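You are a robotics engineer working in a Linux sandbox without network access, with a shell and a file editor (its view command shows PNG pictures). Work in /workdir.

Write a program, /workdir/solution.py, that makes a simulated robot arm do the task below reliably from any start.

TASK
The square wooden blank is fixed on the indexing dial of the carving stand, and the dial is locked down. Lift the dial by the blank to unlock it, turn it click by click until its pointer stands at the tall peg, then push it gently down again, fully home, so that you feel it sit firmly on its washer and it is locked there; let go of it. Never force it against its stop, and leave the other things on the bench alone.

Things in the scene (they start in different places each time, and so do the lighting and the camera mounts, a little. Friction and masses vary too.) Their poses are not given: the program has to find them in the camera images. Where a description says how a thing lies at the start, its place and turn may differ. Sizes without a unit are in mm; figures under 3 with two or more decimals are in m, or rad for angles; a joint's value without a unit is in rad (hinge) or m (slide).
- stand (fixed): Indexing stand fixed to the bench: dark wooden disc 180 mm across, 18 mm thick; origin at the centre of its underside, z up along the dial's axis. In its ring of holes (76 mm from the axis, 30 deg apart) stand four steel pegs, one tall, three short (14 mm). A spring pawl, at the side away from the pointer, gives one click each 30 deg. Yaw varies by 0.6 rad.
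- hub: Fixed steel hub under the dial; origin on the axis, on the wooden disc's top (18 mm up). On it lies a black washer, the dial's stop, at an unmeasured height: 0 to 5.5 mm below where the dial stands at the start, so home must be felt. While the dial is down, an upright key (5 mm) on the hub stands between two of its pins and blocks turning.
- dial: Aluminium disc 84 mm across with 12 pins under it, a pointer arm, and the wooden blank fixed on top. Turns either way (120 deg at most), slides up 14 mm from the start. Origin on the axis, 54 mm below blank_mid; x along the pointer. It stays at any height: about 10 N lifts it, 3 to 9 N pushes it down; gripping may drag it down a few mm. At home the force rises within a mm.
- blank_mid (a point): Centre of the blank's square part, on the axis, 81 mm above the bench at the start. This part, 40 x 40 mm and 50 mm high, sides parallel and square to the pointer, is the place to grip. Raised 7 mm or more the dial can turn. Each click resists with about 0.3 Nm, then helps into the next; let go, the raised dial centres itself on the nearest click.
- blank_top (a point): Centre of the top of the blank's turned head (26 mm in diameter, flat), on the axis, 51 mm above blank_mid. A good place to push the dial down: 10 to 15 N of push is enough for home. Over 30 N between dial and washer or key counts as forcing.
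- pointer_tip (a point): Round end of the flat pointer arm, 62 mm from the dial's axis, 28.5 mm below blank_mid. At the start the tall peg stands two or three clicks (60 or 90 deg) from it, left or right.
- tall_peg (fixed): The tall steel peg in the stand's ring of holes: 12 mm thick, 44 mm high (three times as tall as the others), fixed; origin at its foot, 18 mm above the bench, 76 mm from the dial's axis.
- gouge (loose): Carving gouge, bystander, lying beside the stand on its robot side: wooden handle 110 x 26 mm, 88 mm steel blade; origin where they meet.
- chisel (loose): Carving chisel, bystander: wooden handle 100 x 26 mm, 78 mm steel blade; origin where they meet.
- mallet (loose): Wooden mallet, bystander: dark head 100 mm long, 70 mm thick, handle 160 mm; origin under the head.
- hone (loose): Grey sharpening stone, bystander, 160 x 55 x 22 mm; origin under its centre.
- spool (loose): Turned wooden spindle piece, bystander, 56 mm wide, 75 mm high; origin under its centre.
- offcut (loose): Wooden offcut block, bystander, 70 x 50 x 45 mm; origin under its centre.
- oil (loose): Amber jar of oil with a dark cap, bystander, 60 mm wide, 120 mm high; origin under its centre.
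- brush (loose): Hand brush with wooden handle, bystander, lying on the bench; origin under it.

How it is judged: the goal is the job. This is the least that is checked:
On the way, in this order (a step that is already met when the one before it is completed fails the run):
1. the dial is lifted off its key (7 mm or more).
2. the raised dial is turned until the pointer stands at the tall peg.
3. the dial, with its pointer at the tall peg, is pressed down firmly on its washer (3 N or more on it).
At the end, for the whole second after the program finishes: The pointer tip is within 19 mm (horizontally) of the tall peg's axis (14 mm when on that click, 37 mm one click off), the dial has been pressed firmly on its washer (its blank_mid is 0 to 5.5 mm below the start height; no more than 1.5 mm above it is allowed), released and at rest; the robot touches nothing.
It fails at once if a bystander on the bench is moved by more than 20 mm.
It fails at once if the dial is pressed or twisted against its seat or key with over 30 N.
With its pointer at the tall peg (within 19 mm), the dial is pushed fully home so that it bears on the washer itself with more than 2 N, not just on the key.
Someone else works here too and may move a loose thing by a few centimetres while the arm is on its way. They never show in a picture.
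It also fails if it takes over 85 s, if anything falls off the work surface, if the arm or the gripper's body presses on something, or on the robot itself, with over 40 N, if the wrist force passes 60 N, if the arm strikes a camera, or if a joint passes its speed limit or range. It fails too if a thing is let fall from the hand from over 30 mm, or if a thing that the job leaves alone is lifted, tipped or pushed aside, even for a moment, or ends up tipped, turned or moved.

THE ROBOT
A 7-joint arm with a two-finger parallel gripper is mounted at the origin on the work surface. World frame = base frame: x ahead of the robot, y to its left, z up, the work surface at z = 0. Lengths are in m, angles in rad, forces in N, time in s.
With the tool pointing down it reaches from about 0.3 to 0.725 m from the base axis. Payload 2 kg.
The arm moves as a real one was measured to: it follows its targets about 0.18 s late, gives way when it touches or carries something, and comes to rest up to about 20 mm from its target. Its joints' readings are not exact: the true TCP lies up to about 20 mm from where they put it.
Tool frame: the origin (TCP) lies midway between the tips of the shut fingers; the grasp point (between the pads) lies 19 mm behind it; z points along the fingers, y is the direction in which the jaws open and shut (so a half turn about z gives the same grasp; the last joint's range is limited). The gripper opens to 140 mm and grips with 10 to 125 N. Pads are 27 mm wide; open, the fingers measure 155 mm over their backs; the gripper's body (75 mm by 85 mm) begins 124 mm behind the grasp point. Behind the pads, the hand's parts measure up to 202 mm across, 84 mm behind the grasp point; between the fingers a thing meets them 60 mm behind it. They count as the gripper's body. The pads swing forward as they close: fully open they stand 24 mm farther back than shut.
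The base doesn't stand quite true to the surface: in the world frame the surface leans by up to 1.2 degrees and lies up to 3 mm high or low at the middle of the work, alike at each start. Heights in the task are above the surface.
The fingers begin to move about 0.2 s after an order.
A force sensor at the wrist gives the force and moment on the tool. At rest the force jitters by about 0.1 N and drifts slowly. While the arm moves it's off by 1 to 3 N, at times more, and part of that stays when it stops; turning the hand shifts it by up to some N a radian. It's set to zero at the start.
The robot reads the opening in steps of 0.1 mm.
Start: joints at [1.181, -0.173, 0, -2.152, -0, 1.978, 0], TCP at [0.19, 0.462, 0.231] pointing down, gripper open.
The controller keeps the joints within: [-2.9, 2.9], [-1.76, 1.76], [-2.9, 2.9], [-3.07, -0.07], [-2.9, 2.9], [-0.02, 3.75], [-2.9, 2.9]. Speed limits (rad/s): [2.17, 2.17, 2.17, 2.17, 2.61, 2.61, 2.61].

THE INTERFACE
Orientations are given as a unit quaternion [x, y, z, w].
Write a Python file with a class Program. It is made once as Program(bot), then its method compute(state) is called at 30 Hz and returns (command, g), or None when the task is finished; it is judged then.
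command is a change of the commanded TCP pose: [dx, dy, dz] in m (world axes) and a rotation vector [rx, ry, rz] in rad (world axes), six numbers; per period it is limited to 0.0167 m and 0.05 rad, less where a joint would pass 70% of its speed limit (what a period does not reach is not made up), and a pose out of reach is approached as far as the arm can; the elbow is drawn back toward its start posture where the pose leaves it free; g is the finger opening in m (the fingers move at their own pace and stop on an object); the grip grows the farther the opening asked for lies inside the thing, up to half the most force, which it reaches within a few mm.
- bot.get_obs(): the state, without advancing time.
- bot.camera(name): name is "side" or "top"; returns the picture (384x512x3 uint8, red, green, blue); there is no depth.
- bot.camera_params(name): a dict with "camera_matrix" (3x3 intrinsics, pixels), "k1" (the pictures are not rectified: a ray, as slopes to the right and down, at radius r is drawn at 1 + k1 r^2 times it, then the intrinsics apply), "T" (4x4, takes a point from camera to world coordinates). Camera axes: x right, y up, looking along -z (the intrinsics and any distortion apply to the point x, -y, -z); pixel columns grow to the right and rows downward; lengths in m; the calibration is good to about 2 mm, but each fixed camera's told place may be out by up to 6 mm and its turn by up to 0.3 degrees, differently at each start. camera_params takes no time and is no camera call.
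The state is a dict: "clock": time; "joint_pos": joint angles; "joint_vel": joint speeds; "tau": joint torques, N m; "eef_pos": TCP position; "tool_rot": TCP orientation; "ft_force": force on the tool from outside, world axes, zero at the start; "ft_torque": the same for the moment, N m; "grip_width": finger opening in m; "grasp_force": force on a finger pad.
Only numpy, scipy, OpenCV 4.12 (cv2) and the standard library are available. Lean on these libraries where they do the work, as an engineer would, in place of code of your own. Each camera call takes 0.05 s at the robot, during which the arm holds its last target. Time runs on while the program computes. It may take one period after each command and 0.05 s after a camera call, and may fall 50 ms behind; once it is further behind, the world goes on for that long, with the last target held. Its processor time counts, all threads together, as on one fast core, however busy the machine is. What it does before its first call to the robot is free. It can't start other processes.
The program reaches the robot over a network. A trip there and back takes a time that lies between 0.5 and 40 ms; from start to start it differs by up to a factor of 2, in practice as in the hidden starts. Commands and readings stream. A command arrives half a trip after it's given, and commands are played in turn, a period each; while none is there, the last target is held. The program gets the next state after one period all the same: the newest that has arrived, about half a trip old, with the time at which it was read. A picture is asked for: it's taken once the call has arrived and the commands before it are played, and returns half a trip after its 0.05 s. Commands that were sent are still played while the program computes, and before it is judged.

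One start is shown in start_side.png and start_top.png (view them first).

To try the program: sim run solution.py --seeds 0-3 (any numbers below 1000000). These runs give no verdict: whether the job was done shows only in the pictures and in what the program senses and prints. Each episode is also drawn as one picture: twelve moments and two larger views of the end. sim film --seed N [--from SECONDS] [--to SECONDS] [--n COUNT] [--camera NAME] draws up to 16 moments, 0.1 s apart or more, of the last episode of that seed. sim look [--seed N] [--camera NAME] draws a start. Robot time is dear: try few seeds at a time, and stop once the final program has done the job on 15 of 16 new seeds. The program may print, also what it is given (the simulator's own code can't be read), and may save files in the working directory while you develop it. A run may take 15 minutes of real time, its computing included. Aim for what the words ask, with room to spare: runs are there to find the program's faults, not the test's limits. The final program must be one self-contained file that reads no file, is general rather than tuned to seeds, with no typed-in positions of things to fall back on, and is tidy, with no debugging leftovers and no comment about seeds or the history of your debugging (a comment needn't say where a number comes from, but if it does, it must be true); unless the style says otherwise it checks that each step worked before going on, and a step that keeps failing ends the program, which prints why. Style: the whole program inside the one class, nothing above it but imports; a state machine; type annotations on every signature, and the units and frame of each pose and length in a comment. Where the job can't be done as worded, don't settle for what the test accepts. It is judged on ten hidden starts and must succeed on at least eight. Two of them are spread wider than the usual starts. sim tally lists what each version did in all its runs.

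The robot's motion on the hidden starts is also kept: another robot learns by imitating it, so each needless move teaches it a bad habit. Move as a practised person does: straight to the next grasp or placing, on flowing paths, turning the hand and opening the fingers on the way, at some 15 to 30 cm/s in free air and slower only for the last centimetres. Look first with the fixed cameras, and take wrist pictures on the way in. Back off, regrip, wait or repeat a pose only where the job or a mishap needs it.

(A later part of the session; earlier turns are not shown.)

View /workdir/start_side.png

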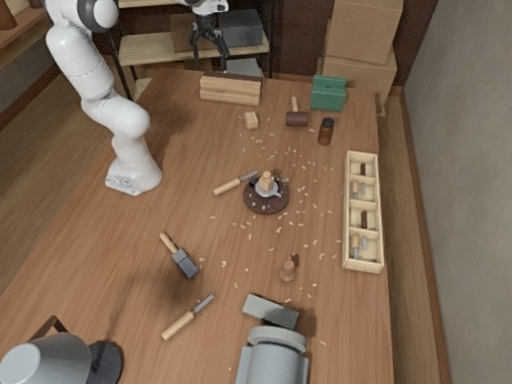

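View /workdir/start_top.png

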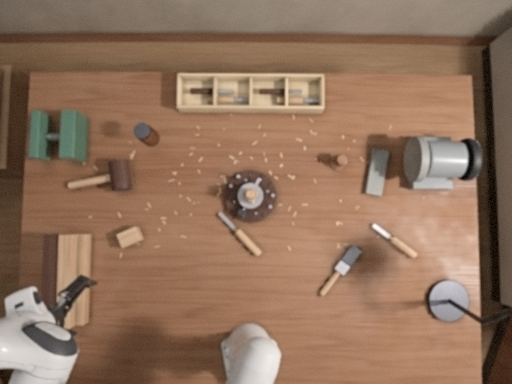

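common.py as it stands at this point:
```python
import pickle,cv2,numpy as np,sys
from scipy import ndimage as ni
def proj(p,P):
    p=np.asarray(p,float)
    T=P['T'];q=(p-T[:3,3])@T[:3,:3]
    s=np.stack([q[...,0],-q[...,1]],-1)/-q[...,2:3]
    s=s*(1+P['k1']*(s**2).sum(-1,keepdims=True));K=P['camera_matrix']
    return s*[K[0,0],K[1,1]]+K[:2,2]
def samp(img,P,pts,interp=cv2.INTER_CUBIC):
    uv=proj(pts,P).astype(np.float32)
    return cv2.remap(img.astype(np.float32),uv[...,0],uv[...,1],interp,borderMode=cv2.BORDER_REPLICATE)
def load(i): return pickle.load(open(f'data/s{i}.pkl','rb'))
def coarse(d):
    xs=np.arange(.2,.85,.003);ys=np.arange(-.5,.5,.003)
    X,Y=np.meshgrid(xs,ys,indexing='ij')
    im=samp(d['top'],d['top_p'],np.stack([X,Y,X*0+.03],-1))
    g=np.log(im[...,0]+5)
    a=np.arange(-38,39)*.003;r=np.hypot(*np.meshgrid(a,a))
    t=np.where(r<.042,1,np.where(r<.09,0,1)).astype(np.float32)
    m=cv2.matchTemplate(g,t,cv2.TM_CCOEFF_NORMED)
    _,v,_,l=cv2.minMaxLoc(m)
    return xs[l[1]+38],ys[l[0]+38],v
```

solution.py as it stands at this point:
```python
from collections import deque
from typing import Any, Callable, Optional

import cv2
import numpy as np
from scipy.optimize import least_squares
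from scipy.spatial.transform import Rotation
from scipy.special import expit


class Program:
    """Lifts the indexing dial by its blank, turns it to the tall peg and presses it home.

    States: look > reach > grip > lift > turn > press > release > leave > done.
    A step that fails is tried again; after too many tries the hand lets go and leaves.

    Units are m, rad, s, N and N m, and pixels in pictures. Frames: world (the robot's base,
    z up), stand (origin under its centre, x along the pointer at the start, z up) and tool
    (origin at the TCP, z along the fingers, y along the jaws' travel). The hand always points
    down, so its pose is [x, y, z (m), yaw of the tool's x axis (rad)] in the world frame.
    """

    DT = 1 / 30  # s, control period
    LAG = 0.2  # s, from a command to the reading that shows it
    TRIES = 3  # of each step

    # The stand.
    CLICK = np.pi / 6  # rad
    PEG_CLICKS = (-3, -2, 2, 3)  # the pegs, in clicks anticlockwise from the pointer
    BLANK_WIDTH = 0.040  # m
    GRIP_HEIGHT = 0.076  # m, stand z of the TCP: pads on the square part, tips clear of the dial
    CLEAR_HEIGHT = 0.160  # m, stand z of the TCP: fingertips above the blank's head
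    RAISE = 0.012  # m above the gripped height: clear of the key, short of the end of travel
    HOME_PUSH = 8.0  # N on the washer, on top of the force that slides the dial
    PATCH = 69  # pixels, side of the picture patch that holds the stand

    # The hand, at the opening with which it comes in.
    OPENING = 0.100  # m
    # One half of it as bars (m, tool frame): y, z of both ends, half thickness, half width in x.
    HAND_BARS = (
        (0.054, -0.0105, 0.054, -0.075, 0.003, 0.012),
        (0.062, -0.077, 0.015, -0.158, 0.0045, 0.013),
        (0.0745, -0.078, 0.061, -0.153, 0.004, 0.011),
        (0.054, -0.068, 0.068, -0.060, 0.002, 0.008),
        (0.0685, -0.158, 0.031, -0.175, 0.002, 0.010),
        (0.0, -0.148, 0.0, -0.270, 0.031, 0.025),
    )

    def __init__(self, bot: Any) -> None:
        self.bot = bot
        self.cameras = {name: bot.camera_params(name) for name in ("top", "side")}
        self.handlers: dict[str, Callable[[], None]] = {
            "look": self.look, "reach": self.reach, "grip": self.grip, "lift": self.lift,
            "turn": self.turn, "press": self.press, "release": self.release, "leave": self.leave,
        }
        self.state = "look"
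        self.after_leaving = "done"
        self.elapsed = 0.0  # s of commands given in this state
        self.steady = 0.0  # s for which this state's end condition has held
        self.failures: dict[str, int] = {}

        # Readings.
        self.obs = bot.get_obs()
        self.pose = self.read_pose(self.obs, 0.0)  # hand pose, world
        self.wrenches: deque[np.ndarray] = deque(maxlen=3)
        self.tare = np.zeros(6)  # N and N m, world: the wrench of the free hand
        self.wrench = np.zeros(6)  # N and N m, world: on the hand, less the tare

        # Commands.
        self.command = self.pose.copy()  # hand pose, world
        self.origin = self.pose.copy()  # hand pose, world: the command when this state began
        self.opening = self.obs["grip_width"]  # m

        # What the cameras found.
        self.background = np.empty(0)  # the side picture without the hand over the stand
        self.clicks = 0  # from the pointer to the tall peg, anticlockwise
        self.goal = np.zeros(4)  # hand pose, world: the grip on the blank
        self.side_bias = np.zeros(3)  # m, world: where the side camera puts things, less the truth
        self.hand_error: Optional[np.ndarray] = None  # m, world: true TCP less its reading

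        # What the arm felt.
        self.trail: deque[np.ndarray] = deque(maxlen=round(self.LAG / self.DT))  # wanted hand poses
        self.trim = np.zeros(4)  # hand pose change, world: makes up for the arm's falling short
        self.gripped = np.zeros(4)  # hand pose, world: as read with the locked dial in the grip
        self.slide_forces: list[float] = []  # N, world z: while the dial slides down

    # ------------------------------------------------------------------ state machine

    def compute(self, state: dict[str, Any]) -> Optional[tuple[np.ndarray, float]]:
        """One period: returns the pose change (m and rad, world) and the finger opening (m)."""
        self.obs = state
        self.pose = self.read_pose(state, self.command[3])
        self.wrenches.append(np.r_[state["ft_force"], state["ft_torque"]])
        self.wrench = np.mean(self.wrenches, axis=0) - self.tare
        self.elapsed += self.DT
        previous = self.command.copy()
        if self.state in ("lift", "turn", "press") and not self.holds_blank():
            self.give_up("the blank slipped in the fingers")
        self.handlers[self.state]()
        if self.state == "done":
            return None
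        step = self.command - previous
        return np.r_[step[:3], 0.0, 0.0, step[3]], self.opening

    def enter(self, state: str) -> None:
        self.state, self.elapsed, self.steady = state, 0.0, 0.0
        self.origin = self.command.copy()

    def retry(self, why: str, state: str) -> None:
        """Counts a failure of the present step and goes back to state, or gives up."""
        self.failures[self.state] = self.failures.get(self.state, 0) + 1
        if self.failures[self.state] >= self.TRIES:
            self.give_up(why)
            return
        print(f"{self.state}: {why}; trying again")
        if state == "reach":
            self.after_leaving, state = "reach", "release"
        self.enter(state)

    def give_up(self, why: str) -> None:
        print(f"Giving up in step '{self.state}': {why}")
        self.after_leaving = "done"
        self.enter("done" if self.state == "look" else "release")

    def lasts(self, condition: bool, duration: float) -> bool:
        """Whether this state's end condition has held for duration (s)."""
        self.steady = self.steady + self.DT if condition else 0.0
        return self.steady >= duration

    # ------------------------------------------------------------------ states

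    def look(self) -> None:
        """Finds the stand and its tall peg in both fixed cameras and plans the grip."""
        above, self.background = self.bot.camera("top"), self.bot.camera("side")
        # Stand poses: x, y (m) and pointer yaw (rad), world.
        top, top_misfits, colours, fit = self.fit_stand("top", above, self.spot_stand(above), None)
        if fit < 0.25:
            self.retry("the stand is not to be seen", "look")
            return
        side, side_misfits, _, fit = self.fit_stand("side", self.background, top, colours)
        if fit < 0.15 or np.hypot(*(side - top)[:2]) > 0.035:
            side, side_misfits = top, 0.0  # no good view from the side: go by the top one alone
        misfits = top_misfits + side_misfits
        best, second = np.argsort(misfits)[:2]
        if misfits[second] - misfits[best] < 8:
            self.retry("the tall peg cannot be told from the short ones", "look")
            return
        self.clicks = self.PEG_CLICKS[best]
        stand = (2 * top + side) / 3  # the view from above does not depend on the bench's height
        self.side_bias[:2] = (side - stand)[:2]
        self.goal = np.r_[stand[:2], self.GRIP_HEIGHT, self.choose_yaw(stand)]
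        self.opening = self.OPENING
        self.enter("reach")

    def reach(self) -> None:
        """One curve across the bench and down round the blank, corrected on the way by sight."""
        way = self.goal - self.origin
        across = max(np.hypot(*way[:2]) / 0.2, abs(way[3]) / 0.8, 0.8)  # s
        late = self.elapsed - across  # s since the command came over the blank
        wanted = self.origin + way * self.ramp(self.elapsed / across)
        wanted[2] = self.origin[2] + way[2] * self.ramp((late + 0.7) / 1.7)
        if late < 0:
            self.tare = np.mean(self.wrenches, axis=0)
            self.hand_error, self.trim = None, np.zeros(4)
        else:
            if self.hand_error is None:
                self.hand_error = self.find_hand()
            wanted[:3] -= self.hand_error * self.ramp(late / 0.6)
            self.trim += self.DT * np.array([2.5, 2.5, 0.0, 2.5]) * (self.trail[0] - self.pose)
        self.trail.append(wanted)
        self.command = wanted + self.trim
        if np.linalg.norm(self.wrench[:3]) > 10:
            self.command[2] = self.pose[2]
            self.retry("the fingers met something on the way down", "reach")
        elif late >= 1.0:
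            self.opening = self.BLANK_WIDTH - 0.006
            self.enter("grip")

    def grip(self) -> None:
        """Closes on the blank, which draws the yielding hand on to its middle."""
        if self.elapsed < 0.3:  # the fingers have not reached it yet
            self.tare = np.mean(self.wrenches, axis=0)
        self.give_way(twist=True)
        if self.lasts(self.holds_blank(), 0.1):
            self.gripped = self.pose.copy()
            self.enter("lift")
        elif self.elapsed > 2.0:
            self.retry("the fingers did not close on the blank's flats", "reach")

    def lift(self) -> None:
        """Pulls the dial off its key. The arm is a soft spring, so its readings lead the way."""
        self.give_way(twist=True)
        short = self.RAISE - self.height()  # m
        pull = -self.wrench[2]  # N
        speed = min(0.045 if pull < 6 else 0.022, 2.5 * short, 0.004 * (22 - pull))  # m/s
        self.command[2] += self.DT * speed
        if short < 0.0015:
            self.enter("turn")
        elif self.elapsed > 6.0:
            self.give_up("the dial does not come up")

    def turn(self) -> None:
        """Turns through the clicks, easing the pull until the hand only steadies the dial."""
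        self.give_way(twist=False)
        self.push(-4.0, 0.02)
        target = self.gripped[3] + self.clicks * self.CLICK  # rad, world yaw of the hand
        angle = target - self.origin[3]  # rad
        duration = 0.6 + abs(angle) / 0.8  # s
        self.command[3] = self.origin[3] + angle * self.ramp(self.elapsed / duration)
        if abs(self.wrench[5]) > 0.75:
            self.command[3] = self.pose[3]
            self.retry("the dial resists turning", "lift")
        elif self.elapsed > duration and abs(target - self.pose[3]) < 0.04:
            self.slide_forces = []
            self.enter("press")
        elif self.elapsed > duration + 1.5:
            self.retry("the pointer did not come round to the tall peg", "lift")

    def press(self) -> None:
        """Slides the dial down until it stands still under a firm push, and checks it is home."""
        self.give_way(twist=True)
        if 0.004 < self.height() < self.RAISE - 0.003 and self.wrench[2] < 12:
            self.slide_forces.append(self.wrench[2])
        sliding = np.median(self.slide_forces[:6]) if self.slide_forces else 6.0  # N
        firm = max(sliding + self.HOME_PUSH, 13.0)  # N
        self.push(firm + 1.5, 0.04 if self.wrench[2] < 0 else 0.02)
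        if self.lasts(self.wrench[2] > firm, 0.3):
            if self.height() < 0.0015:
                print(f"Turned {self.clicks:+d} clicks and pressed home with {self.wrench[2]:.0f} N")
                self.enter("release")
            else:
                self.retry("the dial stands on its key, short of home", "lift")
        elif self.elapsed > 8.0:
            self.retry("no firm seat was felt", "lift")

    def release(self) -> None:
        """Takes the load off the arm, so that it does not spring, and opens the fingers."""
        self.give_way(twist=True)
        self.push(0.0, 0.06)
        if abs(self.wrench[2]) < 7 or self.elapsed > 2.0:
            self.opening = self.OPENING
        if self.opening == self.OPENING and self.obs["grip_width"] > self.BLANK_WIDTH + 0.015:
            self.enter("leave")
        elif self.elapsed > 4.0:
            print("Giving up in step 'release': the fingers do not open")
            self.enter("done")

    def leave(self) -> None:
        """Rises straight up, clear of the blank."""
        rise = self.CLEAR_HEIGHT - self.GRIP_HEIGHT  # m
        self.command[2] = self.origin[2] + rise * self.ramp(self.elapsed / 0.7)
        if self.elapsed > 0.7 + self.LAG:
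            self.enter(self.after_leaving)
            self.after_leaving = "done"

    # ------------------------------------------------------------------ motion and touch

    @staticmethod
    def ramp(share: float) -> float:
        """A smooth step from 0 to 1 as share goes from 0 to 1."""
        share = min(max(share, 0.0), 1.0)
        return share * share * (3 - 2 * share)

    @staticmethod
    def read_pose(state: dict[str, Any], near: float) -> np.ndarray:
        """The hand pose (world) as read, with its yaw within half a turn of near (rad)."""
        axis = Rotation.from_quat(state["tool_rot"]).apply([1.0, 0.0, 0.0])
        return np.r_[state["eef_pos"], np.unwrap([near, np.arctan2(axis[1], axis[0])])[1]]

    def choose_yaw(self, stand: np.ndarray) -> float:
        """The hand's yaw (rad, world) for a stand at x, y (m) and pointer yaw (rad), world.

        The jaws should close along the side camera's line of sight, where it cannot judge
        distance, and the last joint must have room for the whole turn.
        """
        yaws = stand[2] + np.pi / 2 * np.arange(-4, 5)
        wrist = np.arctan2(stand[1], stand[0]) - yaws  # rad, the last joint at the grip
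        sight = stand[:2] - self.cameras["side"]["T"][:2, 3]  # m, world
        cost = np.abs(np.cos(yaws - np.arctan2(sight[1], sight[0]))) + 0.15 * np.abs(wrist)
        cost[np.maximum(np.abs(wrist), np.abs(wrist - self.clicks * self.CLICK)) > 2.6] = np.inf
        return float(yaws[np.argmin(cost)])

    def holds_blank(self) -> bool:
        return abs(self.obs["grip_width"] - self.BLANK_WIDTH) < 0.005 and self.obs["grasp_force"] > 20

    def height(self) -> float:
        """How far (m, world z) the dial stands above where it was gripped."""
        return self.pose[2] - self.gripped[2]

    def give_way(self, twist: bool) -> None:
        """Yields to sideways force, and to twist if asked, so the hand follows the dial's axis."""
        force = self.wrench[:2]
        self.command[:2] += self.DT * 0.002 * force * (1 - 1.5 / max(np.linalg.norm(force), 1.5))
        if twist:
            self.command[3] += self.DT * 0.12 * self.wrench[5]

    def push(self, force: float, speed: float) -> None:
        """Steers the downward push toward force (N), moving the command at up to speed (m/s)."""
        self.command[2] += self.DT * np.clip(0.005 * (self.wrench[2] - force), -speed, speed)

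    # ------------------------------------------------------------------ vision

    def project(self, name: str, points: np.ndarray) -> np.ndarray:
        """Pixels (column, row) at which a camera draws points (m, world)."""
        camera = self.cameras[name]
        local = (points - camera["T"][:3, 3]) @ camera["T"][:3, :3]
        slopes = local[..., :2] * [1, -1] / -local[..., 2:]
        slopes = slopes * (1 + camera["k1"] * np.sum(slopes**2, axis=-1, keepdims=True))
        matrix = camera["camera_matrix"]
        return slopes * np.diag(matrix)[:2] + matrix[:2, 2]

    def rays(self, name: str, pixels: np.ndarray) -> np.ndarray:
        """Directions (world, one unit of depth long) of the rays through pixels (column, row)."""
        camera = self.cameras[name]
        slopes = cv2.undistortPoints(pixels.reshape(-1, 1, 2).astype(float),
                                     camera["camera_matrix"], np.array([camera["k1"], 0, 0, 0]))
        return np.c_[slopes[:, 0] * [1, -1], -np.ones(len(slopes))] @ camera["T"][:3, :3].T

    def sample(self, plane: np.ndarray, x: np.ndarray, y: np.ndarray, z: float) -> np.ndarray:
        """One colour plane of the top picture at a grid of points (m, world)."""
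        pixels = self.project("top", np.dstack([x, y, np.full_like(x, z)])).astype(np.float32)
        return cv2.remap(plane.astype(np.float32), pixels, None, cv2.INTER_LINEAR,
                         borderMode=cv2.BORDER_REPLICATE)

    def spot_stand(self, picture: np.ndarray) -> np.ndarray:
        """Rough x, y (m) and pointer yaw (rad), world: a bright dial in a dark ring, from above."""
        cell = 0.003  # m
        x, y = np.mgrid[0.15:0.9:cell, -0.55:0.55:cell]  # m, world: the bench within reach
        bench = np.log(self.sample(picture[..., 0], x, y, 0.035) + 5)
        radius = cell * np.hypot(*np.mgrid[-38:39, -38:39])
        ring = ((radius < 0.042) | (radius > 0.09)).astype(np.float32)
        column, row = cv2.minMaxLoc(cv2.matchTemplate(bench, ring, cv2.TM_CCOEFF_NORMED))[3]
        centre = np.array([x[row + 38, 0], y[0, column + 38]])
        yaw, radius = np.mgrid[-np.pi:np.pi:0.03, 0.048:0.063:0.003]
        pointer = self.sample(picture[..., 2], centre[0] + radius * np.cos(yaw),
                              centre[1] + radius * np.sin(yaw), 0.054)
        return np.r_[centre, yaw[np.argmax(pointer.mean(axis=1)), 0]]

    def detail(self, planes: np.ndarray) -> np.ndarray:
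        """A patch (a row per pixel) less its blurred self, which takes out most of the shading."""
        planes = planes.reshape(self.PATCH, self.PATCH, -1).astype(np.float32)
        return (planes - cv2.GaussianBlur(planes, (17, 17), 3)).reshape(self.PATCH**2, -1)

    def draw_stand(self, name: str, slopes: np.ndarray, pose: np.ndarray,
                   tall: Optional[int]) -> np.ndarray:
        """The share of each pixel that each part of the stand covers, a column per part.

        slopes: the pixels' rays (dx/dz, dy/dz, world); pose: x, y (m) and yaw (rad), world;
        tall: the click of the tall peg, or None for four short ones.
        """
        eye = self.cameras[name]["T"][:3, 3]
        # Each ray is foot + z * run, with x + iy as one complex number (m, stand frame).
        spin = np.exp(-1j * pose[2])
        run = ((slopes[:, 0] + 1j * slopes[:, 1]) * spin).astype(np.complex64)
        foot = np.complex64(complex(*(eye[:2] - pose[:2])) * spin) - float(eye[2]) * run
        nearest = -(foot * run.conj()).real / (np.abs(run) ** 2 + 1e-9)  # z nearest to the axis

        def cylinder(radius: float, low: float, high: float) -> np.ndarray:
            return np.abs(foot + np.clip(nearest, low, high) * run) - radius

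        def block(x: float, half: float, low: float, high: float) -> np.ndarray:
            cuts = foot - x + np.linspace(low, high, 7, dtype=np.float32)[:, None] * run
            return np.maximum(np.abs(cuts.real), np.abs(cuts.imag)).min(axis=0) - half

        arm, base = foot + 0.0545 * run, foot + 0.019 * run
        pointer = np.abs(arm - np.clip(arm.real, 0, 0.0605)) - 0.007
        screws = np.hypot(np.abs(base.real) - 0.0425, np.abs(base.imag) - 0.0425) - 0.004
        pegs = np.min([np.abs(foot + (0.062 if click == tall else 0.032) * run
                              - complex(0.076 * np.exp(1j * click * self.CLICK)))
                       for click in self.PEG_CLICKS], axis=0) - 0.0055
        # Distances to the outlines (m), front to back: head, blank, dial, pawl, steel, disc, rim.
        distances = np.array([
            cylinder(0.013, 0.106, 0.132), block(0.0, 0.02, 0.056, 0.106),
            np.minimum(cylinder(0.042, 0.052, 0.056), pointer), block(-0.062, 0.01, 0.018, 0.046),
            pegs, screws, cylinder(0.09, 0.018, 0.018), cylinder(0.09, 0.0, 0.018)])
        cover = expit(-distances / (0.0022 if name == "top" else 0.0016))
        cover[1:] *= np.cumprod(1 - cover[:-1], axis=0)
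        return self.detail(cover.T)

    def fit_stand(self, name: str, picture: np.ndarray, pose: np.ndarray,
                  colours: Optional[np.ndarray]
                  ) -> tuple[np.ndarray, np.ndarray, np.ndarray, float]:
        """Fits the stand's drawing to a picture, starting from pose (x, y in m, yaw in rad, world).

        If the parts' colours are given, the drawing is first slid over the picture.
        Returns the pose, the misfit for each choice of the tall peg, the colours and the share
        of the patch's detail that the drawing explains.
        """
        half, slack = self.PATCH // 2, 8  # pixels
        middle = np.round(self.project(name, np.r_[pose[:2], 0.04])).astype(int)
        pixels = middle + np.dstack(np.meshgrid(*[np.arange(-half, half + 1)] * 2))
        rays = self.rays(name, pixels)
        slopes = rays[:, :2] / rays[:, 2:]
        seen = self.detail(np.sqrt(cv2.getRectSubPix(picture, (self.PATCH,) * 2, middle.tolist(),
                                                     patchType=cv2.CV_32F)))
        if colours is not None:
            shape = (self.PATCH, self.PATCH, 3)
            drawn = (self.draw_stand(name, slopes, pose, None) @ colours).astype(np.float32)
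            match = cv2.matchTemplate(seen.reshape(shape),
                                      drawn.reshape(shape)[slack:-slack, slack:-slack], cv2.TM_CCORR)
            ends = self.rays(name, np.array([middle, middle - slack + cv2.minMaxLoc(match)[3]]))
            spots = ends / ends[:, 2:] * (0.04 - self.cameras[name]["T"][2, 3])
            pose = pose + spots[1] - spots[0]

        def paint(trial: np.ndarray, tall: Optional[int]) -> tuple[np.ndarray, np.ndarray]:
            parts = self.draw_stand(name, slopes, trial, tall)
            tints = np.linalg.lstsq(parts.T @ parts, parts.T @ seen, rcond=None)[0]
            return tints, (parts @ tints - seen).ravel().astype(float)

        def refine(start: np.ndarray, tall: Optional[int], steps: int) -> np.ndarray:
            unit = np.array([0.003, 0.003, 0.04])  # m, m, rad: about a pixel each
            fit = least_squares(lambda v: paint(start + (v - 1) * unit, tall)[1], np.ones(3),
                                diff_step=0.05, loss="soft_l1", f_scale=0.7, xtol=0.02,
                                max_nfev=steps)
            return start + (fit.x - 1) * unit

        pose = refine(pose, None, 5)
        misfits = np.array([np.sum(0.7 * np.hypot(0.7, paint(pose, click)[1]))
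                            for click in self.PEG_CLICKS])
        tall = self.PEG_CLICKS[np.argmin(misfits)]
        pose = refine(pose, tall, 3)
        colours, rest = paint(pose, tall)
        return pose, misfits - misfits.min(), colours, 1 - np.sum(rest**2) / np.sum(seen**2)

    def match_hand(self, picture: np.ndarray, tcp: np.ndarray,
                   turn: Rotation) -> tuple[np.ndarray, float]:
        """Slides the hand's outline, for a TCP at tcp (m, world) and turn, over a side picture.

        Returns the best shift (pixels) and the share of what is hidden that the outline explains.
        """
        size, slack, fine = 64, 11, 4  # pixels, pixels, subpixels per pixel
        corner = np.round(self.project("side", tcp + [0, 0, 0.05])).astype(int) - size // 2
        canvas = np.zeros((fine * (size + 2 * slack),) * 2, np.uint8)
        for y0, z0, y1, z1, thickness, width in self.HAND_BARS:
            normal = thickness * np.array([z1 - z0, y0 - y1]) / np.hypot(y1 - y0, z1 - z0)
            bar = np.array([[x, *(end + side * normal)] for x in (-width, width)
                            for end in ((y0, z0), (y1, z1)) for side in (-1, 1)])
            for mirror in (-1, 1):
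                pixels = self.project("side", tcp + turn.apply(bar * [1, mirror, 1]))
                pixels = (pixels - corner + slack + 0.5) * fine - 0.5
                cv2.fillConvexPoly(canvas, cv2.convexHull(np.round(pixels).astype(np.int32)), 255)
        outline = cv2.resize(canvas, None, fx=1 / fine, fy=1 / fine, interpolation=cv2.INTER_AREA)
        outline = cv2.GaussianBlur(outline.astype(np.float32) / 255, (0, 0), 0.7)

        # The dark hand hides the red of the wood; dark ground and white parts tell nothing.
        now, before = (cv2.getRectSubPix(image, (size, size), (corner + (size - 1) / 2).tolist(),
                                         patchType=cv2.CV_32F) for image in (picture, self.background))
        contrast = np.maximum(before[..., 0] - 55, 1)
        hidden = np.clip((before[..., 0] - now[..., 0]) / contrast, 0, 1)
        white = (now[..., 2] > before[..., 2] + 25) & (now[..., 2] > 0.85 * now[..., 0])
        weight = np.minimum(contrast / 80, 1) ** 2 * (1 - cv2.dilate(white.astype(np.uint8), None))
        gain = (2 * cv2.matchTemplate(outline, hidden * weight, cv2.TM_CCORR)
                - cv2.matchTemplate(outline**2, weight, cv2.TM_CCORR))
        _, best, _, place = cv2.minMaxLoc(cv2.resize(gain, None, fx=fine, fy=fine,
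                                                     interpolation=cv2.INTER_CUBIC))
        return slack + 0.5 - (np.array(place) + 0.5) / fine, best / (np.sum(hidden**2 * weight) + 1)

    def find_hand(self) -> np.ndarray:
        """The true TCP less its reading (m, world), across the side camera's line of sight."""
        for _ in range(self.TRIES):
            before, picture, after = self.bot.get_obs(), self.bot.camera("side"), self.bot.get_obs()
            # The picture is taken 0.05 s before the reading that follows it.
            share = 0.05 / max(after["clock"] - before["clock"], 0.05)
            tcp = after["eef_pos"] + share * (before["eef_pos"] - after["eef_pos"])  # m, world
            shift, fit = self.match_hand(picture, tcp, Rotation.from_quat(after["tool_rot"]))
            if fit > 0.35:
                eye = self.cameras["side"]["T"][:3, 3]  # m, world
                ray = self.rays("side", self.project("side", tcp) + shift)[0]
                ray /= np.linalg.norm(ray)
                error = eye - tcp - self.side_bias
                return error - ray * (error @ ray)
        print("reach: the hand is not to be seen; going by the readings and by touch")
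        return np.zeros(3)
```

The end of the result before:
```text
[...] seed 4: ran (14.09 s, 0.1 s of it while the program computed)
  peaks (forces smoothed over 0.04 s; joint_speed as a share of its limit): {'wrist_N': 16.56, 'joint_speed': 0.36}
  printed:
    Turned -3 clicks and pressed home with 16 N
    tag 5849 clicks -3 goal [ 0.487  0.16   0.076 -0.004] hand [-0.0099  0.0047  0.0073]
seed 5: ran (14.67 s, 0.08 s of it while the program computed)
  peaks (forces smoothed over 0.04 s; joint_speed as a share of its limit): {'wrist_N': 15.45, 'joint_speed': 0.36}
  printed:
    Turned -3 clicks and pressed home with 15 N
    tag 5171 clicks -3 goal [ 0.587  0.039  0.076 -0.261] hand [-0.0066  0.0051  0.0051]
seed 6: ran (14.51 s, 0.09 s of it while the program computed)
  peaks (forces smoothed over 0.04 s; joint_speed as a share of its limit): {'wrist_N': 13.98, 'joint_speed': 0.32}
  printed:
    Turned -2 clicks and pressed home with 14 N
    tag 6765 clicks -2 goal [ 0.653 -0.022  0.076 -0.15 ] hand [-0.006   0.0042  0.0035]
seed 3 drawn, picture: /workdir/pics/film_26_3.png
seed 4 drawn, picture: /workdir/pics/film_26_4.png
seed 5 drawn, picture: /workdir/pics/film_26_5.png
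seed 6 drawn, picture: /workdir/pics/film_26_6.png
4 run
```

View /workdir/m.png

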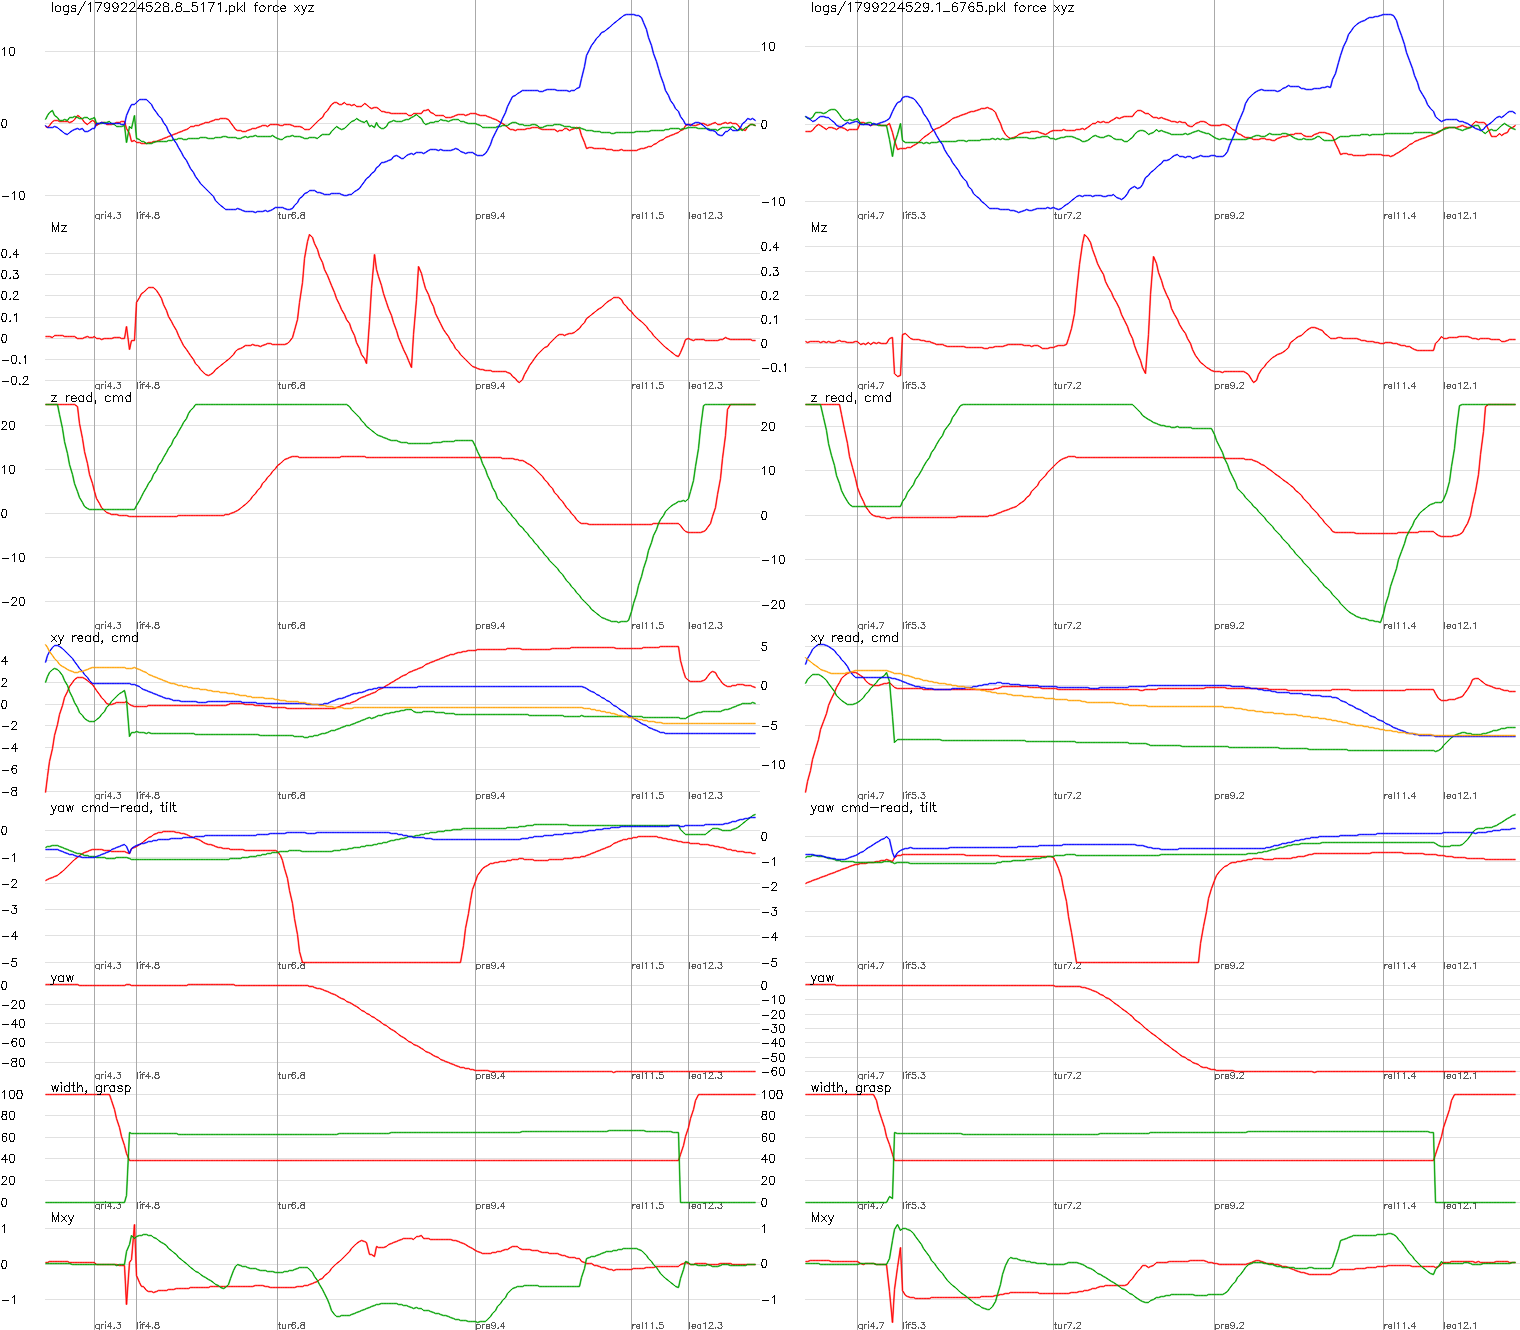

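```bash
cd /workdir; cat > summ.py <<'E'
from common import *
import glob
from solution import Program
from scipy.spatial.transform import Rotation as R
np.set_printoptions(precision=1,suppress=True,linewidth=220)
class Bot:
    def __init__(s,d):s.d=d
    def camera_params(s,n):return s.d['cameras'][n]
    def get_obs(s):return s.d['obs']
T=[]
for f in sorted(glob.glob('logs/*'))[-int(sys.argv[1]):]:
    d=pickle.load(open(f,'rb'));p=Program(Bot(d));p.background=d['background'];L=d['log']
    S=np.array([l[0] for l in L]);P=np.array([l[3] for l in L]);W=np.array([l[4] for l in L]);g=d['gripped']
    top=d['pics'][0][1];a,m1,c,q1=p.fit_stand('top',top,p.spot_stand(top),None);b,m2,_,q2=p.fit_stand('side',p.background,a,c)
    q=[q for q in d['pics'] if q[0]=='side'][1];sh,q3=p.match_hand(q[1],.6*q[2]['eef_pos']+.4*q[3]['eef_pos'],R.from_quat(q[3]['tool_rot']))
    I=lambda n:np.where(S==n)[0]
    ray=g[:3]-d['cameras']['side']['T'][:3,3];ray/=np.linalg.norm(ray);jaw=np.array([-np.sin(g[3]),np.cos(g[3]),0])
    dv=g[:3]+d['hand_error']-d['goal'][:3];e=-(dv@jaw)/(ray@jaw);true=dv+e*ray
    ang=P[I('turn')[-1],3]-g[3];mv=complex(*(P[I('turn')[-1],:2]-g[:2]))/(np.exp(1j*ang)-1)*np.exp(-1j*g[3])*1e3
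    m=np.sort(m1+m2)
    print(f[-8:-4],d['clicks'],'fit %.2f %.2f hand %.2f'%(q1,q2,q3),sh,'marg %d'%m[1],'agree',m1.argmin()==m2.argmin(),'| jaw %.1f dz %.1f cross %.1f'%(dv@jaw*1e3,true[2]*1e3,mv.real),
     '| up %.1f..%.1f home %.1f'%(1e3*(P[I('turn')[6:],2].min()-g[2]),1e3*(P[I('turn'),2].max()-g[2]),1e3*(P[I('press')[-1],2]-g[2])),'yawerr %.1f'%np.degrees(P[I('press')[-1],3]-g[3]-d['clicks']*np.pi/6),
     'slide %.1f push %.1f pull %.1f lat %.1f'%(np.median(d['slide_forces'][:6]),W[:,2].max(),W[:,2].min(),np.hypot(W[:,0],W[:,1]).max()),'Mz turn %.2f else %.2f'%(abs(W[S=='turn',5]).max(),abs(W[S!='turn',5]).max()),'reachF %.1f'%np.linalg.norm(W[S=='reach',:3],axis=1).max(),'q7 %.1f'%max(abs(l[1]['joint_pos'][6]) for l in L))
    u,v=p.project('side',np.r_[b[:2],.05]).round().astype(int)
    for k,im in enumerate((p.background,d['pics'][-2][1])):
        im=cv2.resize((255*np.clip(im[v-32:v+32,u-32:u+32]/230,0,1)**.8).astype(np.uint8),None,fx=6,fy=6,interpolation=cv2.INTER_CUBIC)
        an=a[2]+d['clicks']*np.pi/6;w=(p.project('side',np.r_[b[:2]+.076*np.array([np.cos(an),np.sin(an)]),.062])-[u-32,v-32]+.5)*6
        cv2.circle(im,tuple(w.astype(int)),18,(0,255,0));cv2.putText(im,f[-8:-4]+(' end' if k else ' start'),(4,16),0,.5,(255,255,255));T.append(im)
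while len(T)%4:T.append(T[0]*0)
for k in range(0,len(T),16):cv2.imwrite(f'e{k//16}.png',np.vstack([np.hstack(T[j:j+4]) for j in range(k,min(k+16,len(T)),4)])[...,::-1])
E
sim run dev.py --seeds 100-103 | grep -v -e drawn -e printed; python summ.py 8
```

View /workdir/e0.png

```text
seed 100: ran (14.92 s, 0.1 s of it while the program computed)
  peaks (forces smoothed over 0.04 s; joint_speed as a share of its limit): {'wrist_N': 14.37, 'joint_speed': 0.35}
    Turned +3 clicks and pressed home with 14 N
    tag 6464 clicks 3 goal [ 0.657  0.026  0.076 -0.551] hand [-0.0088  0.0007  0.0005]
seed 101: ran (14.52 s, 0.1 s of it while the program computed)
  peaks (forces smoothed over 0.04 s; joint_speed as a share of its limit): {'wrist_N': 16.29, 'joint_speed': 0.36}
    Turned +3 clicks and pressed home with 16 N
    tag 5975 clicks 3 goal [0.526 0.046 0.076 0.11 ] hand [-0.0056  0.0023  0.0031]
seed 102: ran (15.07 s, 0.11 s of it while the program computed)
  peaks (forces smoothed over 0.04 s; joint_speed as a share of its limit): {'wrist_N': 14.99, 'joint_speed': 0.36}
    Turned -3 clicks and pressed home with 15 N
    tag 3316 clicks -3 goal [ 0.591 -0.072  0.076 -0.243] hand [-0.0003  0.0053  0.0043]
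seed 103: ran (15.52 s, 0.11 s of it while the program computed)
  peaks (forces smoothed over 0.04 s; joint_speed as a share of its limit): {'wrist_N': 16.0, 'joint_speed': 0.36}
    Turned -3 clicks and pressed home with 16 N
    tag 2022 clicks -3 goal [ 0.54  -0.163  0.076  0.436] hand [-0.0044  0.0144  0.0111]
4 run
5849 -3 fit 0.69 0.46 hand 0.63 [-2.4 -1.6] marg 87 agree True | jaw 1.1 dz 1.2 cross -4.1 | up 13.4..13.7 home -3.4 yawerr 0.6 slide 4.8 push 16.2 pull -11.7 lat 4.5 Mz turn 0.43 else 0.34 reachF 2.0 q7 1.9
9800 2 fit 0.58 0.47 hand 0.86 [-0.9 -0.6] marg 127 agree True | jaw -1.4 dz -4.7 cross -5.7 | up 13.0..13.5 home -2.1 yawerr -0.5 slide 4.8 push 15.2 pull -11.3 lat 5.2 Mz turn 0.41 else 0.24 reachF 1.9 q7 0.6
5171 -3 fit 0.61 0.43 hand 0.85 [-1.9 -2.4] marg 146 agree True | jaw -1.8 dz -3.9 cross -3.8 | up 13.5..13.7 home -1.8 yawerr 0.0 slide 4.6 push 15.1 pull -12.2 lat 4.0 Mz turn 0.49 else 0.24 reachF 1.8 q7 1.9
6765 -2 fit 0.57 0.50 hand 0.85 [-0.4 -2.6] marg 154 agree True | jaw -4.6 dz -8.7 cross 0.8 | up 13.5..13.7 home -3.5 yawerr 0.2 slide 4.9 push 14.2 pull -11.3 lat 4.3 Mz turn 0.45 else 0.16 reachF 2.1 q7 1.1
5975 3 fit 0.65 0.49 hand 0.87 [-1.9 -0.6] marg 74 agree True | jaw -1.3 dz -1.7 cross -3.7 | up 13.0..13.2 home -4.3 yawerr -0.7 slide 4.7 push 15.7 pull -12.0 lat 4.3 Mz turn 0.42 else 0.21 reachF 1.6 q7 1.6
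3316 -3 fit 0.71 0.61 hand 0.81 [-1.1  0.4] marg 101 agree True | jaw -3.7 dz -6.0 cross -3.9 | up 13.5..13.7 home -0.2 yawerr 0.0 slide 4.4 push 14.6 pull -12.1 lat 5.8 Mz turn 0.45 else 0.21 reachF 2.1 q7 1.7
2022 -3 fit 0.45 0.49 hand 0.77 [-2.6 -6.1] marg 178 agree True | jaw -7.0 dz -13.3 cross 1.5 | up 13.3..13.5 home -5.1 yawerr -0.5 slide 5.5 push 15.5 pull -11.3 lat 5.2 Mz turn 0.47 else 0.35 reachF 1.7 q7 0.8
6464 3 fit 0.47 0.55 hand 0.86 [-2.6 -1.1] marg 177 agree True | jaw 1.2 dz -1.0 cross -1.4 | up 13.1..13.8 home -0.8 yawerr -0.6 slide 4.4 push 14.1 pull -11.5 lat 4.2 Mz turn 0.39 else 0.20 reachF 1.8 q7 0.9
```

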